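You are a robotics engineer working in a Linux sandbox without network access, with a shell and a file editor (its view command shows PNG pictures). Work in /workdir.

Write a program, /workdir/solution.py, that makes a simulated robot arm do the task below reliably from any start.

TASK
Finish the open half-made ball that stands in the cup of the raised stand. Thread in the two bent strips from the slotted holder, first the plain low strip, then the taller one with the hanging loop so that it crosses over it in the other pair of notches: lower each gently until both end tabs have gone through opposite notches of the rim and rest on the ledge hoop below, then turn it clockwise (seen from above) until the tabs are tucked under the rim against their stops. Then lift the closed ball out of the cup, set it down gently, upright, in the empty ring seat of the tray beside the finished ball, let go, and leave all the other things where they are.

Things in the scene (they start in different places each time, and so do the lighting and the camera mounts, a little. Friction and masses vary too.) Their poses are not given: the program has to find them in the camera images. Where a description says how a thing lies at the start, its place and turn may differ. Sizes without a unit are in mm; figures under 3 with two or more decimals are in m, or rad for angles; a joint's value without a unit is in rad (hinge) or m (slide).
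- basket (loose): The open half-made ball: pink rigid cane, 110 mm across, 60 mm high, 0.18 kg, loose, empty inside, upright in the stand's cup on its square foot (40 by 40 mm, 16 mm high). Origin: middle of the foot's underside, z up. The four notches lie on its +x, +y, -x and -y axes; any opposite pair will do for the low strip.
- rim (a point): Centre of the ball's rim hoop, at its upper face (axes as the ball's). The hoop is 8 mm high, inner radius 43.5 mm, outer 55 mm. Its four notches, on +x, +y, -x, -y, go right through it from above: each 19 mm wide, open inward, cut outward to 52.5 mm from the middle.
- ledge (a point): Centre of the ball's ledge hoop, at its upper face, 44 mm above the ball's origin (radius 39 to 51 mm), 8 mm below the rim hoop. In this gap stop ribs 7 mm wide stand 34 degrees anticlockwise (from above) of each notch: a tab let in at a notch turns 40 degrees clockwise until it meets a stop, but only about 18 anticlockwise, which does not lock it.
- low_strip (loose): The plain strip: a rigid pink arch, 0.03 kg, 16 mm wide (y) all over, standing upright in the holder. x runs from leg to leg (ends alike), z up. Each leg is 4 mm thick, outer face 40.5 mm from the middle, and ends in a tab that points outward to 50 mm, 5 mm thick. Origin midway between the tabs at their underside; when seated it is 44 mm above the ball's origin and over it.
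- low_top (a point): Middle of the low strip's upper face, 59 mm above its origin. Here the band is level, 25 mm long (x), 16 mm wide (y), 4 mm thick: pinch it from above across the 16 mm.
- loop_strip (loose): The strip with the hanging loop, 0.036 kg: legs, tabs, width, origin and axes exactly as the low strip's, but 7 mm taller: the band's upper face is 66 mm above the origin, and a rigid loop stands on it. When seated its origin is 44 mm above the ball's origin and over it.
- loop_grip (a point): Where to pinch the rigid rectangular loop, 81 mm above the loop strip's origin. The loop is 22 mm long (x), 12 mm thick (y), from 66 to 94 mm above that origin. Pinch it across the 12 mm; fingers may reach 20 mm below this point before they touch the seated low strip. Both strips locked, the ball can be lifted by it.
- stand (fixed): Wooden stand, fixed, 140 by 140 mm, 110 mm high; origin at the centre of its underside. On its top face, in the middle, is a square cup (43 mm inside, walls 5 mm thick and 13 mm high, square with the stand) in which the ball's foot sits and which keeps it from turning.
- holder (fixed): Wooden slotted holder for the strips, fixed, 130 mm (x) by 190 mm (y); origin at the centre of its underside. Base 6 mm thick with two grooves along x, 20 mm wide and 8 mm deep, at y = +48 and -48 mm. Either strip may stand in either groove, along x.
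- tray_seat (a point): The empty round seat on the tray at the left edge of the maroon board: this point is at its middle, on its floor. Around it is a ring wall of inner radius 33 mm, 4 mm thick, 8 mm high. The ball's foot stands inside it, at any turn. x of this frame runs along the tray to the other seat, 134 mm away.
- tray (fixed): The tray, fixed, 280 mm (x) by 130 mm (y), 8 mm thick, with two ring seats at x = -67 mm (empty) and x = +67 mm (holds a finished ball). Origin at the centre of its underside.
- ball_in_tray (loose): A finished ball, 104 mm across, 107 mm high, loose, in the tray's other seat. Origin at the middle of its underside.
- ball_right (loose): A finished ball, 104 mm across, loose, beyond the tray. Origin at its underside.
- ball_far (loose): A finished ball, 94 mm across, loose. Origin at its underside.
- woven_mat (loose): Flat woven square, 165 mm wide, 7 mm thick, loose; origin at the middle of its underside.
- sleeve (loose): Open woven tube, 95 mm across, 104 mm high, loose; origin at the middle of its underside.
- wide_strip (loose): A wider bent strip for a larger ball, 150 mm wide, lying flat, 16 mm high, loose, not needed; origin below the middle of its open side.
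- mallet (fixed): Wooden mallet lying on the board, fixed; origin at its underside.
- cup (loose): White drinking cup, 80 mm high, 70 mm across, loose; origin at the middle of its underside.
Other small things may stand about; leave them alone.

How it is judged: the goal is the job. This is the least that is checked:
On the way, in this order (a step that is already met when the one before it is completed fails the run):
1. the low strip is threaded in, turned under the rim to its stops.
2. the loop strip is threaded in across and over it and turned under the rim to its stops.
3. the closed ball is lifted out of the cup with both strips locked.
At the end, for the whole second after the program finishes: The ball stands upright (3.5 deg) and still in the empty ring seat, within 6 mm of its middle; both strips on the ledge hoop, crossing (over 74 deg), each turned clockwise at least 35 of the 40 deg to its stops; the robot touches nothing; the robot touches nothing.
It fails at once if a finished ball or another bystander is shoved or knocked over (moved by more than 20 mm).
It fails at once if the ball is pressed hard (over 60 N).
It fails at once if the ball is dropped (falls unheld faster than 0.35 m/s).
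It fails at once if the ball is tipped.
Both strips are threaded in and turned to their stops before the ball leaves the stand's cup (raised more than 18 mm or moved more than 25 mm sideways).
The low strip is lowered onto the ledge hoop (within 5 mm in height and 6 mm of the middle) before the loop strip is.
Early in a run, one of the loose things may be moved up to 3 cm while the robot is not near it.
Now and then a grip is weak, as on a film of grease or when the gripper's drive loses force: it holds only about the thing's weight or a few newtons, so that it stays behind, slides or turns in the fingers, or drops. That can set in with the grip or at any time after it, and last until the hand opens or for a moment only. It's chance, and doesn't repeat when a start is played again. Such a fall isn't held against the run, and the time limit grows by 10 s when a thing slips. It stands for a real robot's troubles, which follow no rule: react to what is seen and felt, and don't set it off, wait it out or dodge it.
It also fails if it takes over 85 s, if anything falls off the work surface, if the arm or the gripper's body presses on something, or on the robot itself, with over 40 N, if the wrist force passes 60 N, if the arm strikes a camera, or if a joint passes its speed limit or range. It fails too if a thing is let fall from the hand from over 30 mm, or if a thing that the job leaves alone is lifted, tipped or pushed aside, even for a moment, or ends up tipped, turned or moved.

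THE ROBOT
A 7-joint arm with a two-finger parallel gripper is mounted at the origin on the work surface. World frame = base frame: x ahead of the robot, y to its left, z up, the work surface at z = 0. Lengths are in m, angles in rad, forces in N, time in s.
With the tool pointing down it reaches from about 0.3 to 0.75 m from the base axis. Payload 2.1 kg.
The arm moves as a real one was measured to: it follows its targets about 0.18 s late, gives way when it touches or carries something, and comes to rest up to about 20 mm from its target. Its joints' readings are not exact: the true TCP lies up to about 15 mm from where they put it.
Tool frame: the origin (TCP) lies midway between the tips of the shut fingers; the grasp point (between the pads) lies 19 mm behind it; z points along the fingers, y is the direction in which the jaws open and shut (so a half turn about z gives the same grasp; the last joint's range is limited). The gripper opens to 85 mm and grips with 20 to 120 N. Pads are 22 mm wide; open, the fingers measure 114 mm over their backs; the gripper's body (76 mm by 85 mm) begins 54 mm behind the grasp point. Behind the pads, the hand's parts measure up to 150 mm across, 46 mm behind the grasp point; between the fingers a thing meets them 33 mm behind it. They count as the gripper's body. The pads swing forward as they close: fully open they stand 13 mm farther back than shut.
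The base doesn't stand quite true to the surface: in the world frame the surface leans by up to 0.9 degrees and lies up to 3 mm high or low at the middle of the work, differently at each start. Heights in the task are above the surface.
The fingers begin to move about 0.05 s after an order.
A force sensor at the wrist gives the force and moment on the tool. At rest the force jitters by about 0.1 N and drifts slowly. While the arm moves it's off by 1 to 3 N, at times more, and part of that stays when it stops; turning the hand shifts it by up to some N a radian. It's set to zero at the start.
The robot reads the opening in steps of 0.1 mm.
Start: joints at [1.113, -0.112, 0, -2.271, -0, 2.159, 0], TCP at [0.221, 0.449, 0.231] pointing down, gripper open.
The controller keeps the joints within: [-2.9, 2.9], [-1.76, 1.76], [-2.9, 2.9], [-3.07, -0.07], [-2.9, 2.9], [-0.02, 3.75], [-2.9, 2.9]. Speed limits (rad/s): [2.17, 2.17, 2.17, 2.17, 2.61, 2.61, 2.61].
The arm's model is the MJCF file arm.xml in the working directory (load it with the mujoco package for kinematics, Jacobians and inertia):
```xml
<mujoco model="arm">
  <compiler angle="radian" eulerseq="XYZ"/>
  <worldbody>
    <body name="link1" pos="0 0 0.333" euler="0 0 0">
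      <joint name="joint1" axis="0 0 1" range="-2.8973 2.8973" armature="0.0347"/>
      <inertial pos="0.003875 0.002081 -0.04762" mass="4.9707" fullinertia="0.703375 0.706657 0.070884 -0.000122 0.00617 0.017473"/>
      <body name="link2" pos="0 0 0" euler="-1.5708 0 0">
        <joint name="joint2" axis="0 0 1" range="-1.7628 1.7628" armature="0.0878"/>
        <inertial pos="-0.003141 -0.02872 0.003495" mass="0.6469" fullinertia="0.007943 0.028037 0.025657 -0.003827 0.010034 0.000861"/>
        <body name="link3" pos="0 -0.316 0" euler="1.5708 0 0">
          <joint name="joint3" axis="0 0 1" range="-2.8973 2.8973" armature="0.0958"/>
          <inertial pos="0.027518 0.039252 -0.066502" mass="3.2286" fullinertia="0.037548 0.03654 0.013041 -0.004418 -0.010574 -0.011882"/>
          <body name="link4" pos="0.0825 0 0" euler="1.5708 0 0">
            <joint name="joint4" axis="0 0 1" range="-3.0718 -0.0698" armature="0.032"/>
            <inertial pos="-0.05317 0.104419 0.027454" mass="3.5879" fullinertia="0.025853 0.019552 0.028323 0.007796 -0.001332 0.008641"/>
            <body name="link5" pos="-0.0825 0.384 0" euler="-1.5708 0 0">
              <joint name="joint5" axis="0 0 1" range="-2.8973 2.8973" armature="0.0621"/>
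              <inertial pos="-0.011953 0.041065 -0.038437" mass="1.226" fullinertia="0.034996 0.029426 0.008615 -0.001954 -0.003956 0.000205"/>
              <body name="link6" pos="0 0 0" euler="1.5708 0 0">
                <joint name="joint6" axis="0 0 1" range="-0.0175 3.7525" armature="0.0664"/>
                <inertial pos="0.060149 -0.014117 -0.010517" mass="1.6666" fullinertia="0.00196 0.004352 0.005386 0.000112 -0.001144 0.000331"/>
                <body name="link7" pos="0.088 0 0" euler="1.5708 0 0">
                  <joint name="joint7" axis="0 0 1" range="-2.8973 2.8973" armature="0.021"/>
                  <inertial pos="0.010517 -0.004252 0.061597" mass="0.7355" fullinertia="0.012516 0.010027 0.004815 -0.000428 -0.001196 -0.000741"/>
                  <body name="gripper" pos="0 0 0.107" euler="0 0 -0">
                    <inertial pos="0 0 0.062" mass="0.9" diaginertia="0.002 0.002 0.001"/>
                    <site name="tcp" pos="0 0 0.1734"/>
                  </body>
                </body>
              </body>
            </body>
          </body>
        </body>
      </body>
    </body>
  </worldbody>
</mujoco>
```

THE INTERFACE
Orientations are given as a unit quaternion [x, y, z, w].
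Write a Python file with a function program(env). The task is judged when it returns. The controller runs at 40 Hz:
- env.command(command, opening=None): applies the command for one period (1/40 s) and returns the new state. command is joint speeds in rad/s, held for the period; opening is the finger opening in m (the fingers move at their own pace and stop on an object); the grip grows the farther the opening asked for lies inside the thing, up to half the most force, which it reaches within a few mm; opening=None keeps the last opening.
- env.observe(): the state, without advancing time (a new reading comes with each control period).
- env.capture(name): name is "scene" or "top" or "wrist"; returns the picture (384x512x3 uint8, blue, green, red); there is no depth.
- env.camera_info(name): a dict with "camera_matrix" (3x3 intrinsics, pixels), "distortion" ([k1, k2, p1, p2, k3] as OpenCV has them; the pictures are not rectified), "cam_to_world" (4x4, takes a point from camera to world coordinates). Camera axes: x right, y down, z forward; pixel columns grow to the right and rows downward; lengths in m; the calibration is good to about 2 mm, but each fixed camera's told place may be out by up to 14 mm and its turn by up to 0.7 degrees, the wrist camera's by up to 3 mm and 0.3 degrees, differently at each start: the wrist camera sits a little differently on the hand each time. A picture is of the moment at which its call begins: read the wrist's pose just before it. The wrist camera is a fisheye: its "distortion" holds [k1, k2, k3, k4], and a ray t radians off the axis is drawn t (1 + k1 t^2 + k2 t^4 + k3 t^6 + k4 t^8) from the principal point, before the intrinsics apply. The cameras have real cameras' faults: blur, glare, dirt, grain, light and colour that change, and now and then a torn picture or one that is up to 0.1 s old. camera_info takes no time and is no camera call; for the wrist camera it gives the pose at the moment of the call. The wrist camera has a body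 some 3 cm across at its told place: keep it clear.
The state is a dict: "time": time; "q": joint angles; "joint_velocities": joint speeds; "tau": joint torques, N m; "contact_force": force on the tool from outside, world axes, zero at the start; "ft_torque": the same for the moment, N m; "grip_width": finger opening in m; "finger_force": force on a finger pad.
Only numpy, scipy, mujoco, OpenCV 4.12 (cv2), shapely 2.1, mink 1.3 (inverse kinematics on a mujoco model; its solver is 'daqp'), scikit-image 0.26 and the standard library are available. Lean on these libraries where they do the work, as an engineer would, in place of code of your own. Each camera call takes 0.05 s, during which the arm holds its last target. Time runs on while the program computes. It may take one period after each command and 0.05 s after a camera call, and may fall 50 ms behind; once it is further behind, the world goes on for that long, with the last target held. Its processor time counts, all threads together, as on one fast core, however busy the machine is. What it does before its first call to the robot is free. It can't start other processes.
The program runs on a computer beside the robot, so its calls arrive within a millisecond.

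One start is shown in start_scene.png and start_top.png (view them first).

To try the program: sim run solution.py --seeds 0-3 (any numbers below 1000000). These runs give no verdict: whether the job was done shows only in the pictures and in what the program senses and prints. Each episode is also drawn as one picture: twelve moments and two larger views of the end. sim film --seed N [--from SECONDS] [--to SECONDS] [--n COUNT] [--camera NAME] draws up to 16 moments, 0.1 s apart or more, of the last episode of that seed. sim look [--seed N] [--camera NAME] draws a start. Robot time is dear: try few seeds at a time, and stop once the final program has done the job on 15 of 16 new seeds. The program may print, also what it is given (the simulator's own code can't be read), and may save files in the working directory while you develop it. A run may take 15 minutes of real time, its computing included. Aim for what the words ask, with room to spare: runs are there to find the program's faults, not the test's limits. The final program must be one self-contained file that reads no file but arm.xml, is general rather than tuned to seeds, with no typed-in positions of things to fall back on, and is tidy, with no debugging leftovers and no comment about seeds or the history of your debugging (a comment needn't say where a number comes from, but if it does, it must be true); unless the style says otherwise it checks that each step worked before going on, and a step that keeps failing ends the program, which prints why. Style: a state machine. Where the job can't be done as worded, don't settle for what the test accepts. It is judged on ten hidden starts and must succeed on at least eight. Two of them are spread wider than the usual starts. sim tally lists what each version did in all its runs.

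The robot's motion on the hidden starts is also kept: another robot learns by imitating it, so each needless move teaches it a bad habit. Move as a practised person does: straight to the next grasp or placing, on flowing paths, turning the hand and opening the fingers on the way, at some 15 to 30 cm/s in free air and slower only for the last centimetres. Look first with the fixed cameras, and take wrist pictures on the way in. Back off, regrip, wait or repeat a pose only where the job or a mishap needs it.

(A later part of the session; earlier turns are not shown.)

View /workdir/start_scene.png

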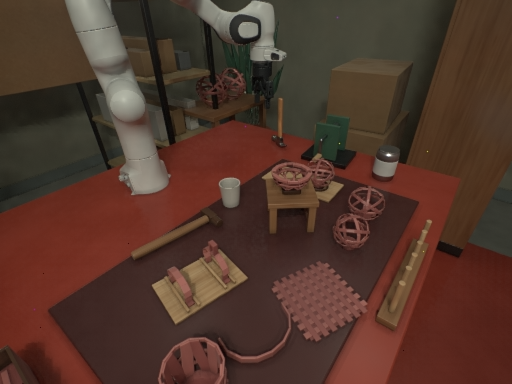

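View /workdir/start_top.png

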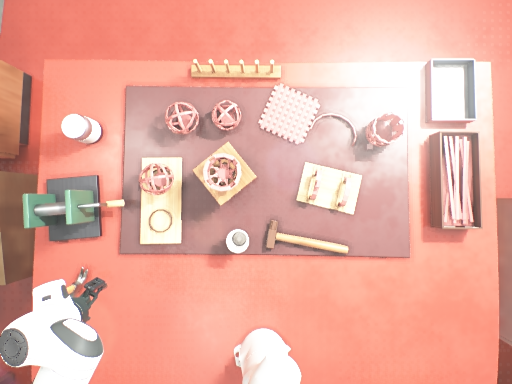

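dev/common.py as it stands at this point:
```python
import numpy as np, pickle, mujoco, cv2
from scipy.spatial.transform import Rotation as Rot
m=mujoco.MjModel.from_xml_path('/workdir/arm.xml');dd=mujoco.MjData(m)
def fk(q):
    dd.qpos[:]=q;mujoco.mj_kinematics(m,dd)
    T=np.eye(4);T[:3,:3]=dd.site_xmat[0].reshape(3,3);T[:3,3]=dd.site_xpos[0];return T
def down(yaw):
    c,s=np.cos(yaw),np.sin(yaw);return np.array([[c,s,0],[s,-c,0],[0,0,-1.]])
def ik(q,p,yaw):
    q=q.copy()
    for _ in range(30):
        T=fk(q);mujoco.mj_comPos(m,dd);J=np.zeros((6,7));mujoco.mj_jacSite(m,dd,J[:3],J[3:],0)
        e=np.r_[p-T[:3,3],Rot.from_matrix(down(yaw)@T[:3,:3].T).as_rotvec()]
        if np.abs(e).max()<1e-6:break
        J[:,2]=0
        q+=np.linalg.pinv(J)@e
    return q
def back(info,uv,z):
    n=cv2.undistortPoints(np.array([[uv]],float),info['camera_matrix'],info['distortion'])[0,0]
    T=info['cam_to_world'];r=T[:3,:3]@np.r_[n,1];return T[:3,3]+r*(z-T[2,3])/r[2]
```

```bash
cd /workdir; cat > dev/an1.py <<'E'
import sys;sys.path.insert(0,'dev')
from common import *
np.set_printoptions(precision=2,suppress=True,linewidth=200)
log,pics=pickle.load(open('data/p1.pkl','rb'))
for i,(qt,s) in enumerate(log):
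    if i%8==0 or (470<i<560 and i%2==0):
        print(i,round(s['time'],2),fk(qt)[:3,3]*1e3,(fk(s['q'])-fk(qt))[:3,3]*1e3,(s['q']-qt)*1e3,s['contact_force'],s['ft_torque'],round(s['grip_width']*1e3,1))
a=cv2.resize(pics[6][2][70:310,120:360],None,fx=3.5,fy=3.5,interpolation=cv2.INTER_CUBIC)
b=cv2.resize(pics[10][2][80:320,170:410],None,fx=3.5,fy=3.5,interpolation=cv2.INTER_CUBIC)
cv2.imwrite('m.png',cv2.convertScaleAbs(np.hstack([a,b]),alpha=1.35))
E
python dev/an1.py
```

View /workdir/m.png

View /workdir/pics/film_3_0.png

```text
0 0.07 [220.83 448.19 228.59] [-0.01  0.01 -0.  ] [ 0.02  3.91 -0.    5.72  0.01 -7.24 -0.01] [-0.01  0.   -0.07] [-0.   -0.   -0.01] 85.4
8 0.28 [226.31 444.07 230.49] [-5.48  4.13 -1.9 ] [13.53  9.73 -0.02  7.08  0.01 -2.77 -0.13] [-0.02  0.03  0.04] [-0.01  0.02  0.01] 85.4
16 0.47 [250.05 426.22 238.71] [-23.75  19.24 -10.12] [61.36 31.61 -0.86  9.03  0.01 17.15  0.05] [-0.66  0.4  -0.4 ] [0.05 0.12 0.  ] 85.4
24 0.68 [292.29 394.45 253.34] [-37.67  35.75 -21.39] [104.89  49.54  -1.63  -3.25   0.01  52.72   2.12] [-2.16  1.42 -0.06] [0.11 0.09 0.02] 85.4
32 0.88 [343.11 356.23 270.94] [-42.45  39.43 -25.79] [120.35  29.3   -3.64 -37.73   0.01  70.     4.58] [-0.34 -0.02 -1.1 ] [0.   0.04 0.  ] 85.4
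40 1.07 [388.69 321.95 286.73] [-36.91  32.41 -21.71] [102.87  -4.5   -5.77 -63.92   0.01  67.02   3.57] [0.33 0.92 0.39] [-0.07 -0.01  0.01] 85.4
48 1.27 [417.54 300.26 296.72] [-23.9   17.59 -13.32] [ 62.75 -26.67  -7.1  -67.32   0.    54.49   0.12] [ 0.36 -0.74  0.2 ] [-0.12 -0.05 -0.01] 85.4
56 1.48 [426.77 293.32 299.92] [-9.13  2.89 -4.21] [ 21.98 -29.6   -7.39 -48.01   0.01  37.12  -1.56] [ 0.84 -0.65  0.48] [-0.13 -0.03 -0.01] 85.4
64 1.68 [427.   293.14 300.  ] [-1.82 -1.02 -2.21] [  7.6  -18.83  -7.38 -30.77   0.01  29.67  -1.6 ] [ 0.53 -0.2  -0.07] [-0.04  0.02 -0.02] 85.4
72 1.88 [427.   293.14 300.  ] [-1.15 -0.55 -3.45] [  7.6  -13.77  -7.36 -27.87   0.01  29.53  -1.61] [ 0.24  0.14 -0.21] [-0.01  0.06  0.01] 85.4
80 2.08 [427.   293.14 300.  ] [-1.09 -0.51 -3.48] [  7.6  -13.44  -7.36 -27.53   0.01  29.37  -1.61] [ 0.48  0.01 -0.35] [-0.02  0.04 -0.  ] 85.4
88 2.27 [427.   293.14 300.  ] [-1.05 -0.48 -3.36] [  7.6  -13.44  -7.36 -27.26   0.01  29.19  -1.61] [ 0.31  0.28 -0.32] [-0.04  0.05 -0.01] 85.4
96 2.52 [427.85 291.78 300.  ] [-1.89  0.88 -3.36] [ 10.69 -13.21  -7.36 -27.     0.01  29.16  -1.57] [ 0.3   0.01 -0.34] [-0.04  0.04 -0.  ] 85.4
104 2.73 [438.85 274.01 300.  ] [-12.05  17.37  -3.37] [ 48.1  -11.71  -7.36 -25.32   0.01  28.89  -1.07] [-0.12  0.98 -0.81] [0.05 0.11 0.01] 85.4
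112 2.92 [465.94 230.24 300.  ] [-26.93  42.33  -3.37] [103.91 -18.8   -7.36 -33.24   0.01  29.6   -0.06] [ 0.71  0.99 -0.27] [0.11 0.13 0.  ] 85.4
120 3.12 [504.62 167.77 300.  ] [-36.79  57.15  -2.74] [134.41 -49.81  -7.36 -67.37   0.01  34.51  -2.23] [ 0.01  0.84 -0.38] [0.03 0.1  0.01] 85.4
128 3.33 [544.72 103.   300.  ] [-38.56  56.22  -1.73] [ 125.44  -86.62   -7.63 -110.74    0.01   44.58  -13.45] [ 1.86 -1.82 -0.5 ] [-0.04  0.07 -0.  ] 85.4
136 3.52 [575.44  53.38 300.  ] [-31.64  40.27  -1.59] [  86.44  -95.37   -8.42 -126.05    0.01   52.19  -30.39] [ 1.6  -1.02 -0.85] [-0.1   0.04 -0.01] 85.4
144 3.73 [590.38  29.23 300.  ] [-17.68  16.22  -2.82] [ 38.67 -64.83  -8.94 -94.1    0.01  48.33 -40.26] [ 0.03 -1.63  0.11] [-0.15  0.02 -0.03] 85.4
152 3.92 [592.58  25.7  300.  ] [-4.6  -0.88 -4.32] [  7.8  -24.75  -8.94 -46.67   0.01  37.34 -32.13] [ 0.61 -0.99 -0.41] [-0.11  0.03 -0.02] 85.4
160 4.12 [592.58  25.7  300.  ] [-1.06 -1.97 -4.05] [  5.44 -12.94  -8.67 -30.44   0.01  31.37 -24.2 ] [ 0.61 -0.54 -0.13] [-0.    0.06 -0.02] 85.4
168 4.33 [592.58  25.7  300.  ] [-0.83 -1.96 -3.09] [  5.43 -12.93  -8.67 -27.98   0.01  29.16 -22.72] [ 0.47 -0.34 -0.3 ] [-0.01  0.05 -0.01] 85.4
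176 4.53 [592.58  25.7  300.  ] [-0.83 -1.96 -3.03] [  5.44 -12.92  -8.67 -27.83   0.    29.   -22.52] [ 0.52 -0.16 -0.25] [-0.    0.06 -0.01] 85.4
184 4.78 [592.58  25.7  299.99] [-0.84 -1.96 -3.02] [  5.43 -12.93  -8.67 -27.8    0.01  28.95 -22.48] [ 0.41 -0.42 -0.22] [ 0.    0.08 -0.  ] 85.4
192 4.97 [592.58  25.7  295.26] [-0.84 -1.96  1.69] [  5.44 -15.17  -8.67 -18.57   0.01  17.46 -22.48] [ 0.46 -0.41 -0.31] [-0.01  0.08 -0.01] 85.4
200 5.17 [592.58  25.7  278.31] [-1.01 -1.97 15.85] [  5.44 -19.89  -8.67  12.96   0.   -23.52 -22.44] [ 0.01 -1.24  0.28] [0.   0.07 0.  ] 85.4
208 5.38 [592.58  25.7  256.51] [-0.72 -1.96 23.61] [  5.43 -16.33  -8.67  40.78   0.01 -60.06 -22.37] [ 0.44 -0.08  0.51] [-0.    0.05 -0.01] 85.4
216 5.58 [592.58  25.7  242.43] [ 0.54 -1.94 14.38] [  5.44  -4.98  -8.67  32.89   0.01 -44.87 -22.36] [ 0.23 -0.32  0.06] [-0.    0.02  0.01] 85.4
224 5.78 [592.58  25.7  240.  ] [ 0.4  -1.96  1.47] [  5.44   7.76  -8.67  16.8    0.01 -19.75 -22.37] [ 0.46 -0.64 -0.5 ] [-0.01  0.03  0.  ] 85.4
232 5.97 [592.58  25.7  240.  ] [ 0.3  -1.97 -0.46] [  5.43   9.22  -8.67  13.67   0.01 -15.29 -22.37] [ 0.6  -0.34 -0.02] [-0.    0.02 -0.  ] 85.4
240 6.17 [592.58  25.7  240.  ] [ 0.39 -1.97 -0.44] [  5.44   9.22  -8.67  13.66   0.01 -14.96 -22.36] [ 0.54 -0.23 -0.06] [ 0.    0.03 -0.01] 85.4
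248 6.38 [592.58  25.7  240.  ] [ 0.4  -1.97 -0.43] [  5.43   9.22  -8.67  13.67   0.01 -14.92 -22.37] [ 0.69 -0.15 -0.31] [-0.01  0.03 -0.  ] 85.4
256 6.62 [592.58  25.7  240.  ] [ 0.4  -1.97 -0.43] [  5.43   9.22  -8.67  13.67   0.01 -14.92 -22.47] [ 0.42 -0.22 -0.07] [-0.    0.03  0.  ] 85.4
264 6.83 [592.58  25.7  240.  ] [ 0.4  -1.96 -0.43] [  5.44   9.22  -8.67  13.67   0.01 -14.92 -72.83] [ 0.68 -0.28 -0.04] [0.   0.03 0.02] 85.4
272 7.03 [592.58  25.7  240.  ] [ 0.41 -1.97 -0.43] [   5.43    9.22   -8.67   13.67    0.01  -14.89 -192.33] [ 0.56 -0.83 -0.03] [0.   0.04 0.02] 85.4
280 7.22 [592.58  25.7  240.  ] [ 0.42 -1.9  -0.42] [   5.43    9.22   -8.55   13.66    0.01  -14.83 -247.29] [ 0.63 -0.45 -0.08] [-0.01  0.03 -0.02] 85.4
288 7.42 [592.58  25.7  240.  ] [ 0.41 -1.66 -0.42] [   5.44    9.22   -8.17   13.66    0.02  -14.83 -177.76] [-0.06 -0.33  0.07] [ 0.01  0.04 -0.03] 85.4
296 7.62 [592.58  25.7  240.  ] [ 0.41 -1.63 -0.43] [  5.44   9.22  -8.1   13.66   0.01 -14.83 -62.92] [ 0.33 -0.73 -0.57] [ 0.02  0.03 -0.03] 85.4
304 7.83 [592.58  25.7  240.  ] [ 0.41 -1.64 -0.42] [  5.43   9.21  -8.11  13.66   0.01 -14.83 -27.78] [ 0.56 -0.69 -0.2 ] [ 0.03  0.03 -0.01] 85.4
312 8.03 [592.58  25.7  240.  ] [ 0.41 -1.63 -0.42] [  5.43   9.22  -8.11  13.66   0.01 -14.83 -22.77] [ 0.6  -0.89  0.03] [ 0.04  0.03 -0.  ] 85.4
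320 8.22 [592.58  25.7  240.  ] [ 0.41 -1.63 -0.43] [  5.43   9.22  -8.11  13.66   0.01 -14.83 -22.07] [ 0.65 -0.85  0.07] [ 0.03  0.04 -0.01] 85.4
328 8.47 [592.58  25.7  240.  ] [ 0.41 -1.63 -0.42] [  5.44   9.22  -8.11  13.66   0.01 -14.83 -21.89] [ 0.61 -0.81  0.14] [0.03 0.03 0.  ] 85.4
336 8.68 [592.58  25.7  240.  ] [ 0.41 -1.63 -0.42] [  5.44   9.22  -8.11  13.67   0.01 -14.83  15.31] [ 0.52 -0.83 -0.03] [ 0.02  0.02 -0.01] 85.4
344 8.88 [592.58  25.7  240.  ] [ 0.37 -0.79 -0.43] [  5.44   9.22  -6.71  13.66   0.01 -14.82 150.73] [ 0.25 -0.84 -0.6 ] [ 0.03  0.05 -0.03] 85.4
352 9.07 [592.58  25.7  240.  ] [ 0.36 -0.4  -0.42] [  5.43   9.22  -6.06  13.66   0.01 -14.83 271.31] [ 0.32 -1.26  0.3 ] [ 0.01  0.03 -0.01] 85.4
360 9.28 [592.58  25.7  240.  ] [ 0.36 -0.4  -0.42] [  5.44   9.22  -6.06  13.67   0.01 -14.83 330.58] [ 0.68 -0.61  0.44] [ 0.01  0.02 -0.02] 85.4
368 9.47 [592.58  25.7  240.  ] [ 0.36 -0.4  -0.42] [  5.43   9.22  -6.07  13.66   0.02 -14.81 306.43] [ 0.57 -0.87  0.51] [-0.04  0.02 -0.01] 85.4
376 9.68 [592.58  25.7  240.  ] [ 0.37 -0.4  -0.42] [  5.44   9.22  -6.06  13.67   0.01 -14.81 210.19] [ 0.88 -0.79  0.79] [-0.02  0.01  0.01] 85.4
384 9.88 [592.58  25.7  240.  ] [ 0.37 -0.4  -0.42] [  5.43   9.22  -6.06  13.67   0.01 -14.8   91.86] [-0.09  0.05  0.15] [-0.02  0.03  0.03] 85.4
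392 10.07 [592.58  25.7  240.  ] [ 0.36 -0.4  -0.42] [  5.43   9.22  -6.06  13.66   0.01 -14.81  31.62] [0.05 0.26 0.01] [-0.04 -0.    0.  ] 85.4
400 10.28 [592.58  25.7  240.  ] [ 0.36 -0.4  -0.42] [  5.43   9.22  -6.06  13.66   0.01 -14.81  21.63] [ 0.26 -0.17  0.12] [-0.03 -0.01 -0.  ] 85.4
408 10.47 [592.58  25.7  240.  ] [ 0.37 -0.4  -0.42] [  5.44   9.22  -6.07  13.66   0.01 -14.81  20.21] [ 0.35 -0.12  0.13] [-0.04  0.    0.  ] 85.4
416 10.68 [592.58  25.7  240.  ] [ 0.37 -0.4  -0.42] [  5.44   9.21  -6.07  13.66   0.01 -14.81  20.02] [0.25 0.06 0.12] [-0.03  0.01 -0.01] 85.4
424 10.93 [593.27  25.7  240.  ] [-0.33 -0.4  -0.43] [  5.49   7.18  -6.07  10.92   0.01 -14.11  20.04] [ 0.27  0.04 -0.05] [-0.03  0.    0.  ] 85.4
432 11.12 [594.58  25.7  240.  ] [-1.63 -0.4  -0.42] [  5.58   3.32  -6.06   5.73   0.01 -12.77  20.09] [ 0.35 -0.04  0.02] [-0.05 -0.01  0.01] 85.4
440 11.32 [594.58  25.7  240.  ] [-1.64 -0.4  -0.42] [  5.58   3.32  -6.06   5.72   0.01 -12.77  20.07] [0.21 0.05 0.06] [-0.02  0.02 -0.01] 85.4
448 11.53 [594.58  25.7  240.  ] [-1.63 -0.4  -0.42] [  5.58   3.32  -6.07   5.73   0.01 -12.77  20.06] [ 0.28 -0.05  0.07] [-0.02 -0.01 -0.01] 85.4
456 11.72 [594.57  25.7  240.  ] [-1.62 -0.4  -0.42] [  5.58   3.35  -6.06   5.77   0.01 -12.78  20.06] [0.23 0.01 0.09] [-0.04 -0.01 -0.  ] 85.4
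464 11.93 [592.78  25.7  240.  ] [ 0.16 -0.4  -0.42] [  5.45   8.61  -6.07  12.85   0.01 -14.6   19.93] [ 0.14 -0.03  0.1 ] [-0.04 -0.01 -0.02] 85.4
472 12.12 [592.58  25.7  240.  ] [ 0.37 -0.4  -0.42] [  5.44   9.22  -6.06  13.67   0.01 -14.81  19.91] [ 0.36 -0.06  0.08] [-0.03  0.01 -0.  ] 85.4
474 12.18 [592.58  25.7  240.  ] [ 0.37 -0.4  -0.42] [  5.43   9.22  -6.06  13.66   0.01 -14.81  19.91] [ 0.31 -0.1   0.05] [-0.04 -0.01 -0.01] 85.4
476 12.22 [592.58  25.7  240.  ] [ 0.37 -0.39 -0.42] [  5.44   9.22  -6.06  13.67   0.01 -14.82  19.92] [0.18 0.19 0.03] [-0.04 -0.01 -0.  ] 85.4
478 12.28 [592.58  25.7  240.  ] [ 0.36 -0.4  -0.43] [  5.43   9.22  -6.06  13.66   0.01 -14.81  19.91] [ 0.36 -0.11 -0.03] [-0.04 -0.01 -0.  ] 85.4
480 12.32 [592.58  25.7  240.  ] [ 0.37 -0.39 -0.42] [  5.44   9.22  -6.06  13.67   0.01 -14.81  19.92] [0.27 0.07 0.01] [-0.03 -0.01 -0.  ] 85.4
482 12.38 [592.58  25.7  240.  ] [ 0.37 -0.4  -0.42] [  5.44   9.21  -6.07  13.67   0.   -14.81  19.91] [ 0.28  0.11 -0.13] [-0.03 -0.    0.  ] 85.4
484 12.43 [592.58  25.7  240.  ] [ 0.37 -0.4  -0.42] [  5.43   9.22  -6.06  13.67   0.01 -14.81  19.92] [ 0.41  0.13 -0.16] [-0.04 -0.01 -0.01] 85.4
486 12.47 [592.58  25.7  240.  ] [ 0.37 -0.39 -0.42] [  5.44   9.22  -6.06  13.66   0.01 -14.81  19.91] [0.23 0.08 0.18] [-0.04 -0.    0.  ] 85.4
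488 12.53 [592.58  25.7  240.  ] [ 0.36 -0.39 -0.42] [  5.43   9.22  -6.05  13.66   0.01 -14.81  19.91] [ 0.27  0.01 -0.04] [-0.05  0.   -0.  ] 85.4
490 12.57 [592.58  25.7  240.  ] [ 0.37 -0.4  -0.42] [  5.44   9.22  -6.06  13.66   0.01 -14.8   19.92] [ 0.34 -0.    0.14] [-0.04 -0.01 -0.02] 85.4
492 12.62 [592.58  25.71 240.  ] [ 0.36 -0.41 -0.42] [  5.42   9.22  -6.06  13.66   0.   -14.81  19.9 ] [0.36 0.   0.05] [-0.03 -0.01 -0.  ] 85.4
494 12.68 [592.58  25.9  240.  ] [ 0.37 -0.61 -0.42] [  5.09   9.19  -6.06  13.63   0.01 -14.8   19.56] [0.32 0.03 0.01] [-0.05  0.   -0.01] 85.4
496 12.72 [592.58  26.39 240.  ] [ 0.37 -1.09 -0.42] [  4.26   9.12  -6.05  13.55   0.01 -14.78  18.75] [0.26 0.14 0.07] [-0.03 -0.01  0.  ] 85.4
498 12.78 [592.58  27.   240.  ] [ 0.37 -1.68 -0.42] [  3.24   9.05  -6.01  13.44   0.01 -14.74  17.71] [ 0.23  0.03 -0.03] [-0.02 -0.01 -0.01] 85.4
500 12.82 [592.58  27.49 240.  ] [ 0.36 -2.08 -0.42] [  2.41   8.98  -5.87  13.35   0.01 -14.72  16.9 ] [ 0.39 -0.    0.02] [-0.05  0.   -0.01] 85.4
502 12.88 [592.58  27.69 240.  ] [ 0.35 -2.07 -0.42] [  2.08   8.95  -5.54  13.31   0.01 -14.72  16.56] [0.23 0.02 0.12] [-0.04 -0.01  0.  ] 85.4
504 12.93 [592.58  27.7  240.  ] [ 0.34 -1.8  -0.42] [  2.08   8.96  -5.07  13.31   0.01 -14.72  16.55] [ 0.33 -0.26 -0.02] [-0.05 -0.01  0.  ] 85.4
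506 12.97 [592.58  27.7  240.  ] [ 0.33 -1.47 -0.42] [  2.2    8.95  -4.64  13.31   0.   -14.71  16.55] [ 0.5  -0.22  0.14] [-0.03  0.    0.01] 85.4
508 13.03 [592.58  27.7  240.  ] [ 0.32 -1.18 -0.42] [  2.39   8.95  -4.35  13.31   0.   -14.71  16.55] [ 0.42 -0.38 -0.04] [-0.04 -0.02 -0.01] 85.4
510 13.07 [592.58  27.7  240.  ] [ 0.3  -0.96 -0.42] [  2.58   8.95  -4.17  13.31   0.01 -14.72  16.55] [ 0.6  -0.01 -0.07] [-0.03 -0.01 -0.01] 85.4
512 13.12 [592.58  27.7  240.  ] [ 0.29 -0.83 -0.42] [  2.7    8.95  -4.06  13.3    0.01 -14.72  16.55] [ 0.33 -0.05  0.2 ] [-0.03  0.   -0.  ] 85.4
514 13.18 [592.58  27.7  240.  ] [ 0.3  -0.77 -0.42] [  2.74   8.96  -4.01  13.31   0.01 -14.72  16.55] [ 0.34 -0.01  0.02] [-0.03 -0.    0.  ] 85.4
516 13.22 [592.58  27.7  240.  ] [ 0.29 -0.77 -0.42] [  2.74   8.95  -4.01  13.31   0.01 -14.72  16.55] [ 0.26 -0.21  0.1 ] [-0.05 -0.    0.01] 85.4
518 13.28 [592.58  27.7  240.  ] [ 0.29 -0.77 -0.42] [  2.74   8.95  -4.    13.31   0.01 -14.72  16.54] [ 0.35 -0.07 -0.03] [-0.03 -0.    0.  ] 85.4
520 13.32 [592.58  27.7  240.  ] [ 0.29 -0.77 -0.42] [  2.74   8.95  -4.01  13.31   0.01 -14.72  16.55] [ 0.29 -0.19 -0.  ] [-0.05 -0.    0.  ] 85.4
522 13.38 [592.58  27.7  240.  ] [ 0.29 -0.76 -0.43] [  2.74   8.96  -4.01  13.3    0.01 -14.72  16.54] [ 0.44 -0.07  0.04] [-0.05 -0.   -0.01] 85.4
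524 13.43 [592.58  27.7  240.  ] [ 0.29 -0.77 -0.42] [  2.74   8.95  -4.01  13.3    0.01 -14.72  16.55] [ 0.31 -0.1   0.13] [-0.04 -0.01 -0.  ] 85.4
526 13.47 [592.58  27.7  240.  ] [ 0.29 -0.76 -0.42] [  2.75   8.95  -4.    13.3    0.01 -14.72  16.55] [ 0.19 -0.17  0.09] [-0.04  0.   -0.01] 85.4
528 13.53 [592.58  27.69 240.  ] [ 0.29 -0.76 -0.42] [  2.75   8.95  -4.01  13.3    0.02 -14.71  16.56] [ 0.32 -0.16  0.2 ] [-0.04 -0.    0.  ] 85.4
530 13.57 [592.58  27.49 240.  ] [ 0.29 -0.56 -0.42] [  3.09   8.98  -4.01  13.35   0.01 -14.73  16.9 ] [ 0.34 -0.17 -0.05] [-0.03  0.   -0.01] 85.4
532 13.62 [592.58  27.   240.  ] [ 0.29 -0.07 -0.42] [  3.91   9.05  -4.01  13.44   0.01 -14.75  17.71] [ 0.23 -0.13  0.08] [-0.04 -0.01 -0.  ] 85.4
534 13.68 [592.58  26.39 240.  ] [ 0.29  0.54 -0.42] [  4.95   9.13  -4.    13.54   0.   -14.77  18.75] [ 0.26 -0.03  0.1 ] [-0.03 -0.   -0.01] 85.4
536 13.72 [592.58  25.9  240.  ] [ 0.3   1.03 -0.42] [  5.76   9.19  -4.01  13.63   0.01 -14.8   19.57] [ 0.07 -0.18  0.13] [-0.04 -0.01 -0.01] 85.4
538 13.78 [592.58  25.71 240.  ] [ 0.3   1.22 -0.42] [  6.09   9.22  -4.01  13.67   0.01 -14.81  19.9 ] [ 0.25 -0.08  0.08] [-0.05 -0.02 -0.01] 85.4
540 13.82 [592.58  25.7  240.  ] [ 0.29  1.23 -0.42] [  6.11   9.22  -4.01  13.66   0.01 -14.81  19.92] [ 0.29 -0.06  0.16] [-0.04 -0.   -0.01] 85.4
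542 13.88 [592.58  25.7  240.  ] [ 0.3   1.23 -0.42] [  6.1    9.22  -4.01  13.66   0.01 -14.8   19.92] [ 0.24 -0.06  0.17] [-0.05  0.    0.  ] 85.4
544 13.93 [592.58  25.7  240.  ] [ 0.29  1.23 -0.42] [  6.11   9.22  -4.01  13.67   0.   -14.81  19.92] [ 0.34 -0.16  0.24] [-0.04  0.    0.01] 85.4
546 13.97 [592.58  25.7  240.  ] [ 0.29  1.24 -0.42] [  6.11   9.22  -4.    13.67   0.01 -14.81  19.92] [ 0.14 -0.09  0.21] [-0.03  0.    0.  ] 85.4
548 14.03 [592.58  25.7  240.  ] [ 0.29  1.24 -0.43] [  6.12   9.22  -4.01  13.67   0.01 -14.8   19.92] [ 0.28 -0.09  0.1 ] [-0.05 -0.   -0.  ] 85.4
550 14.07 [592.58  25.7  240.  ] [ 0.29  1.24 -0.42] [  6.11   9.22  -4.01  13.66   0.01 -14.81  19.91] [ 0.31 -0.08  0.05] [-0.04 -0.01  0.  ] 85.4
552 14.12 [592.58  25.7  240.  ] [ 0.29  1.23 -0.42] [  6.11   9.22  -4.01  13.67   0.01 -14.81  19.91] [ 0.22 -0.06  0.07] [-0.04 -0.   -0.  ] 85.4
554 14.18 [592.58  25.7  240.  ] [ 0.29  1.24 -0.42] [  6.11   9.22  -4.01  13.67   0.02 -14.81  19.92] [0.22 0.   0.07] [-0.05 -0.01 -0.02] 85.4
556 14.22 [592.58  25.7  240.  ] [ 0.29  1.24 -0.43] [  6.11   9.22  -4.01  13.66   0.01 -14.8   19.92] [0.3  0.04 0.1 ] [-0.03 -0.02 -0.  ] 85.4
558 14.28 [592.58  25.7  240.  ] [ 0.29  1.24 -0.42] [  6.11   9.22  -4.01  13.66   0.01 -14.81  19.91] [ 0.29 -0.1   0.14] [-0.04  0.01 -0.01] 85.4
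560 14.32 [592.58  25.7  240.  ] [ 0.29  1.23 -0.42] [  6.11   9.22  -4.01  13.66   0.01 -14.81  19.92] [ 0.34 -0.03  0.05] [-0.04  0.01 -0.01] 85.4
568 14.53 [592.58  25.7  240.69] [ 0.29  1.24 -1.12] [  6.11   9.83  -4.    12.64   0.01 -13.18  19.91] [ 0.17 -0.1   0.2 ] [-0.04 -0.01 -0.02] 85.4
576 14.72 [592.58  25.7  242.  ] [ 0.29  1.24 -2.42] [  6.11  10.97  -4.    10.71   0.01 -10.09  19.92] [ 0.22 -0.11  0.1 ] [-0.05 -0.02 -0.  ] 85.4
584 14.93 [592.58  25.7  242.  ] [ 0.29  1.23 -2.42] [  6.11  10.98  -4.01  10.71   0.01 -10.09  19.92] [ 0.35 -0.11  0.08] [-0.03  0.   -0.01] 85.4
592 15.12 [592.58  25.7  242.  ] [ 0.29  1.24 -2.42] [  6.11  10.97  -4.    10.71   0.01 -10.1   19.92] [ 0.2  -0.07  0.14] [-0.03 -0.01 -0.  ] 85.4
600 15.32 [592.58  25.7  241.99] [ 0.29  1.24 -2.41] [  6.11  10.97  -4.01  10.72   0.01 -10.12  19.91] [ 0.26 -0.09  0.09] [-0.03  0.01  0.  ] 85.4
608 15.53 [592.58  25.7  240.21] [ 0.3   1.23 -0.63] [  6.11   9.4   -4.02  13.36   0.   -14.32  19.91] [ 0.16 -0.13  0.03] [-0.03  0.    0.  ] 85.4
616 15.72 [592.58  25.7  240.  ] [ 0.29  1.23 -0.42] [  6.1    9.22  -4.01  13.66   0.01 -14.81  19.91] [ 0.23 -0.17  0.09] [-0.05  0.01  0.  ] 85.4
624 15.93 [592.58  25.7  240.  ] [ 0.3   1.23 -0.42] [  6.11   9.22  -4.01  13.67   0.   -14.8   19.91] [ 0.24 -0.09 -0.01] [-0.05  0.    0.  ] 85.4
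632 16.12 [592.58  25.7  240.  ] [ 0.29  1.23 -0.43] [  6.11   9.22  -4.01  13.66   0.01 -14.81  19.92] [ 0.37 -0.09 -0.01] [-0.03  0.   -0.01] 85.4
640 16.32 [594.31  25.7  240.  ] [-1.44  1.23 -0.42] [  6.23   4.1   -4.01   6.79   0.01 -13.04  20.04] [ 0.16 -0.13  0.19] [-0.04 -0.01  0.  ] 85.4
648 16.52 [597.58  25.7  240.  ] [-4.62  1.24 -0.4 ] [ 6.47 -5.56 -4.01 -6.26  0.01 -9.37 20.28] [0.23 0.06 0.13] [-0.03 -0.   -0.01] 85.4
656 16.73 [597.58  25.7  240.  ] [-4.46  1.25 -0.35] [ 6.47 -5.56 -4.01 -6.26  0.01 -8.79 20.28] [ 0.27  0.08 -0.05] [-0.04  0.01  0.  ] 85.4
664 16.93 [597.58  25.7  240.  ] [-4.45  1.25 -0.35] [ 6.48 -5.56 -4.01 -6.26  0.01 -8.76 20.27] [ 0.3  -0.01  0.  ] [-0.04 -0.01 -0.02] 85.4
672 17.12 [597.55  25.7  240.  ] [-4.42  1.24 -0.34] [ 6.47 -5.49 -4.01 -6.15  0.01 -8.79 20.27] [ 0.29 -0.08 -0.  ] [-0.04 -0.    0.  ] 85.4
680 17.32 [593.09  25.7  240.  ] [ 0.03  1.25 -0.35] [  6.15   7.69  -4.01  11.61   0.01 -13.38  19.96] [ 0.23 -0.   -0.19] [-0.04 -0.01 -0.01] 85.4
688 17.52 [592.58  25.7  240.  ] [ 0.55  1.25 -0.35] [  6.11   9.22  -4.01  13.66   0.01 -13.91  19.91] [0.17 0.04 0.06] [-0.03  0.03 -0.01] 85.4
696 17.73 [592.58  25.7  240.  ] [ 0.55  1.25 -0.35] [  6.11   9.22  -4.01  13.67   0.01 -13.9   19.92] [ 0.11  0.07 -0.17] [-0.03  0.01 -0.01] 85.4
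704 17.93 [592.58  25.7  240.  ] [ 0.55  1.24 -0.34] [  6.11   9.22  -4.01  13.67   0.01 -13.91  19.92] [ 0.24  0.05 -0.07] [-0.05 -0.01  0.02] 85.4
712 18.12 [592.58  27.43 240.  ] [ 0.55 -0.49 -0.35] [  3.19   8.99  -4.01  13.36   0.01 -13.82  17.  ] [0.23 0.07 0.01] [-0.04 -0.    0.  ] 85.4
720 18.32 [592.58  30.7  240.  ] [ 0.52 -3.22 -0.35] [ -1.42   8.51  -3.99  12.72   0.01 -13.67  11.5 ] [ 0.45 -0.36  0.16] [-0.07  0.    0.01] 85.4
728 18.52 [592.58  30.7  240.  ] [ 0.42 -1.02 -0.34] [  2.28   8.51  -3.99  12.72   0.01 -13.66  11.5 ] [ 0.22 -0.08  0.28] [-0.03  0.01  0.  ] 85.4
736 18.73 [592.58  30.7  240.  ] [ 0.41 -0.76 -0.34] [  2.73   8.52  -3.99  12.73   0.01 -13.66  11.5 ] [0.22 0.   0.11] [-0.03 -0.   -0.  ] 85.4
744 18.93 [592.58  30.67 240.  ] [ 0.4  -0.73 -0.34] [  2.77   8.52  -4.    12.73   0.01 -13.67  11.54] [ 0.25 -0.18  0.09] [-0.04 -0.02 -0.  ] 85.4
752 19.12 [592.58  26.21 240.  ] [ 0.41  3.73 -0.34] [ 10.28   9.15  -3.99  13.58   0.01 -13.88  19.04] [ 0.33 -0.25  0.21] [-0.04  0.   -0.01] 85.4
760 19.32 [592.58  25.7  240.  ] [ 0.41  4.09 -0.34] [ 10.89   9.22  -4.    13.67   0.01 -13.91  19.91] [ 0.24 -0.08 -0.07] [-0.04  0.    0.01] 85.4
768 19.52 [592.58  25.7  240.  ] [ 0.43  3.77 -0.35] [ 10.35   9.22  -3.99  13.66   0.01 -13.91  19.92] [ 0.37 -0.25 -0.02] [-0.05 -0.01 -0.  ] 85.4
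776 19.73 [592.58  25.7  240.  ] [ 0.43  3.75 -0.34] [ 10.32   9.22  -3.99  13.66   0.01 -13.9   19.92] [ 0.28 -0.03  0.07] [-0.02  0.   -0.  ] 85.4
784 19.98 [592.29  24.94 240.02] [ 0.71  4.51 -0.37] [ 11.57  10.17  -3.99  14.88   0.01 -14.17  19.17] [ 0.31 -0.13 -0.01] [-0.04 -0.01 -0.  ] 85.4
792 20.18 [588.36  14.44 240.33] [ 4.7  13.69 -0.69] [ 26.9   23.07  -4.    31.29   0.02 -17.69   8.9 ] [0.37 0.18 0.39] [ 0.02 -0.01 -0.01] 85.4
800 20.38 [577.65 -14.11 241.17] [14.1  30.05 -3.1 ] [ 55.41  54.13  -4.01  66.59   0.01 -25.48 -17.75] [ 1.07  0.78 -0.04] [ 0.06 -0.05 -0.  ] 85.4
808 20.57 [560.11 -60.92 242.55] [23.59 43.86 -5.76] [ 84.08  78.    -4.9   90.13   0.   -29.11 -50.45] [ 0.89  0.53 -0.15] [ 0.06 -0.05  0.01] 85.4
816 20.77 [ 537.8 -120.4  244.3] [28.71 51.54 -5.34] [105.91  75.22  -6.56  85.45   0.01 -28.04 -64.72] [-0.48 -0.73  0.16] [ 0.01 -0.05  0.02] 85.4
824 20.98 [ 514.11 -183.61  246.16] [28.26 51.8  -4.13] [112.91  52.17  -8.22  57.96   0.01 -22.83 -69.97] [ 1.8  -1.5  -0.96] [-0.04 -0.    0.  ] 85.4
832 21.18 [ 492.71 -240.68  247.84] [23.18 44.71 -3.5 ] [100.85  25.11  -9.44  25.41   0.01 -15.99 -69.71] [ 0.75 -1.58  0.17] [-0.07  0.06 -0.02] 85.4
840 21.38 [ 476.75 -283.26  249.09] [14.64 32.25 -3.94] [ 73.81   5.9   -9.93   0.03   0.01  -8.06 -63.23] [-0.32 -0.78  0.04] [-0.12  0.02  0.  ] 85.4
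848 21.57 [ 467.85 -306.99  249.79] [ 3.27 18.6  -4.41] [ 41.41  -8.18  -9.95 -19.29   0.01  -0.76 -50.5 ] [-0.44 -0.07 -0.17] [-0.12  0.1  -0.01] 85.4
856 21.77 [ 465.25 -313.94  250.  ] [-4.27  6.87 -2.9 ] [ 15.98 -12.92  -9.96 -22.07   0.01   1.04 -35.17] [ 0.36 -0.44 -0.01] [-0.1   0.09 -0.02] 85.4
864 21.98 [ 465.19 -314.11  250.  ] [-5.63  3.03 -1.69] [  8.84 -13.04  -9.96 -19.6    0.01   1.09 -24.63] [ 0.5  -0.24  0.29] [0.   0.04 0.  ] 85.4
872 22.18 [ 465.19 -314.11  250.  ] [-5.59  3.02 -1.65] [  8.85 -13.03  -9.93 -19.5    0.     1.09 -21.73] [ 0.35 -0.52  0.06] [-0.03  0.06 -0.01] 85.4
880 22.38 [ 465.19 -314.11  250.  ] [-5.59  3.02 -1.65] [  8.84 -13.04  -9.93 -19.5    0.01   1.1  -21.31] [ 0.59 -0.28  0.02] [-0.02  0.05 -0.01] 85.4
888 22.57 [ 465.19 -314.11  250.  ] [-5.59  3.01 -1.65] [  8.84 -13.03  -9.94 -19.49   0.01   1.09 -21.26] [ 0.41 -0.22  0.05] [-0.01  0.06 -0.  ] 85.4
896 22.82 [ 465.19 -313.34  248.72] [-5.59  2.24 -0.35] [  7.7  -12.93  -9.94 -15.92   0.01  -2.36 -22.38] [ 0.58 -0.07 -0.22] [-0.03  0.05 -0.  ] 76.6
904 23.02 [ 465.19 -304.62  234.19] [-5.47 -6.31 13.64] [ -5.3  -11.79  -9.57  23.17   0.01 -41.   -34.03] [-0.07 -0.47  0.29] [-0.04  0.08 -0.  ] 50.2
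912 23.23 [ 465.19 -287.86  206.26] [ -2.51 -18.14  29.89] [-23.35  -8.26  -6.79  72.32   0.01 -85.13 -47.45] [-0.26 -0.64  1.01] [-0.1   0.06 -0.01] 50.0
920 23.43 [ 465.19 -272.42  180.53] [  0.03 -17.01  25.95] [-21.39  -5.72  -5.31  67.4    0.01 -79.46 -44.58] [ 0.51 -0.02  0.39] [-0.02  0.03  0.  ] 50.0
928 23.62 [ 465.19 -266.29  170.3 ] [ 0.19 -6.69  8.81] [ -6.35   3.31  -4.15  32.41   0.01 -39.55 -29.81] [ 1.23  0.22 -0.59] [0.03 0.05 0.  ] 50.0
936 23.82 [ 465.19 -266.11  170.  ] [-1.06 -1.13 -0.55] [  1.35   7.68  -4.09  11.58   0.01 -16.28 -22.24] [ 0.94 -0.12 -0.27] [ 0.    0.04 -0.01] 50.0
944 24.02 [ 465.19 -266.11  170.  ] [-0.9  -1.23 -0.61] [  1.34   7.69  -4.09  11.15   0.01 -14.87 -22.18] [ 0.44 -0.43 -0.23] [-0.03  0.05 -0.01] 50.0
952 24.23 [ 465.19 -266.11  170.  ] [-0.86 -1.26 -0.6 ] [  1.34   7.69  -4.09  11.16   0.01 -14.72 -22.17] [ 0.81 -0.33 -0.05] [-0.03  0.04 -0.  ] 50.0
960 24.43 [ 465.19 -266.11  170.  ] [-0.86 -1.25 -0.6 ] [  1.34   7.68  -4.09  11.15   0.01 -14.7  -22.16] [ 0.67 -0.64 -0.01] [-0.03  0.04 -0.02] 50.0
968 24.68 [ 465.19 -266.11  169.2 ] [-0.86 -1.26  0.21] [  1.35   6.46  -4.1   11.9    0.01 -16.68 -22.16] [ 0.74 -0.5  -0.03] [-0.03  0.04 -0.01] 50.0
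976 24.88 [ 465.19 -266.11  160.12] [-0.68 -1.36  9.13] [  1.35  -7.68  -4.09  19.2    0.01 -36.85 -22.16] [ 0.48 -0.4   0.24] [-0.03  0.04 -0.01] 50.0
984 25.07 [ 465.19 -266.11  142.66] [-1.02 -1.17 20.01] [  1.34 -29.95  -4.09  21.16   0.01 -56.98 -22.14] [ 0.82 -0.38  0.38] [-0.    0.03 -0.01] 50.0
992 25.27 [ 465.19 -266.11  126.58] [-1.41 -0.97 18.37] [  1.35 -30.9   -4.09  15.31   0.01 -51.65 -22.14] [ 0.52 -0.91  0.55] [-0.02  0.06 -0.01] 50.0
1000 25.48 [ 465.19 -266.11  120.19] [-1.49 -0.95  6.94] [  1.34 -10.01  -4.09   9.95   0.01 -28.44 -22.14] [ 0.7  -0.41 -0.68] [-0.04  0.04 -0.  ] 50.0
1008 25.68 [ 465.19 -266.11  120.  ] [-1.3  -1.08  0.09] [  1.34   4.26  -4.09   9.21   0.01 -15.64 -22.14] [ 0.43 -0.44 -0.17] [-0.03  0.04 -0.01] 50.0
1016 25.88 [ 465.19 -266.11  120.  ] [-1.16 -1.16  0.03] [  1.35   4.49  -4.09   9.21   0.01 -14.92 -22.14] [ 0.47 -0.39  0.48] [-0.02  0.04  0.01] 50.0
1024 26.07 [ 465.19 -266.11  120.  ] [-1.13 -1.17  0.03] [  1.34   4.5   -4.09   9.21   0.02 -14.8  -22.14] [ 0.62 -0.56  0.21] [-0.02  0.05 -0.01] 50.0
1032 26.27 [ 465.19 -266.11  120.  ] [-1.13 -1.17  0.03] [  1.35   4.5   -4.09   9.21   0.01 -14.8  -22.14] [ 0.4  -0.64  0.27] [-0.03  0.04 -0.02] 50.0
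1040 26.52 [ 465.19 -267.65  120.  ] [-1.13  0.37  0.03] [  3.84   2.56  -4.09   6.46   0.01 -13.98 -19.64] [ 0.46 -0.44  0.18] [-0.03  0.03  0.01] 40.5
1048 26.73 [ 465.19 -285.08  120.  ] [-1.17 17.36  0.08] [ 30.79 -19.99  -4.09 -25.64   0.02  -3.78   8.06] [ 0.62 -0.27  0.14] [ 0.03  0.03 -0.  ] 16.0
1056 26.93 [ 465.19 -318.6   120.  ] [-3.7  38.25  1.37] [ 58.89 -60.92  -4.09 -82.67   0.01  17.94  56.96] [ 0.1   1.21 -0.13] [ 0.12  0.09 -0.  ] 16.0
1064 27.12 [ 465.19 -349.47  120.  ] [-3.91 34.94  3.02] [  50.18  -72.02   -4.1  -100.21    0.01   40.22   60.51] [ 0.87 -0.24 -0.08] [-0.    0.08  0.01] 16.0
1072 27.32 [ 465.19 -361.75  120.  ] [-4.11 14.62  1.05] [ 20.12 -42.68  -4.24 -65.57   0.01  40.15  34.57] [ 0.85 -0.53 -0.32] [-0.1   0.11  0.01] 16.0
1080 27.52 [ 465.19 -362.11  120.  ] [-2.75  2.7  -0.05] [  5.42 -18.04  -4.41 -31.33   0.01  27.81  21.3 ] [ 0.51 -0.87  0.4 ] [-0.06  0.12  0.01] 16.0
1088 27.73 [ 465.19 -362.11  120.  ] [-1.75  1.95  0.07] [  5.38 -15.23  -4.32 -26.85   0.01  26.47  21.08] [ 0.15 -0.48 -0.13] [ 0.    0.11 -0.  ] 16.0
1096 27.93 [ 465.19 -362.11  120.  ] [-1.92  2.09 -0.55] [  5.38 -14.15  -4.32 -26.81   0.01  26.46  21.07] [ 0.24 -0.51  0.23] [ 0.01  0.1  -0.01] 16.0
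1104 28.12 [ 465.19 -362.11  120.  ] [-1.9   2.06 -0.52] [  5.38 -14.15  -4.33 -26.74   0.01  26.47  21.06] [ 0.38 -0.29 -0.07] [-0.01  0.08 -0.  ] 16.0
```

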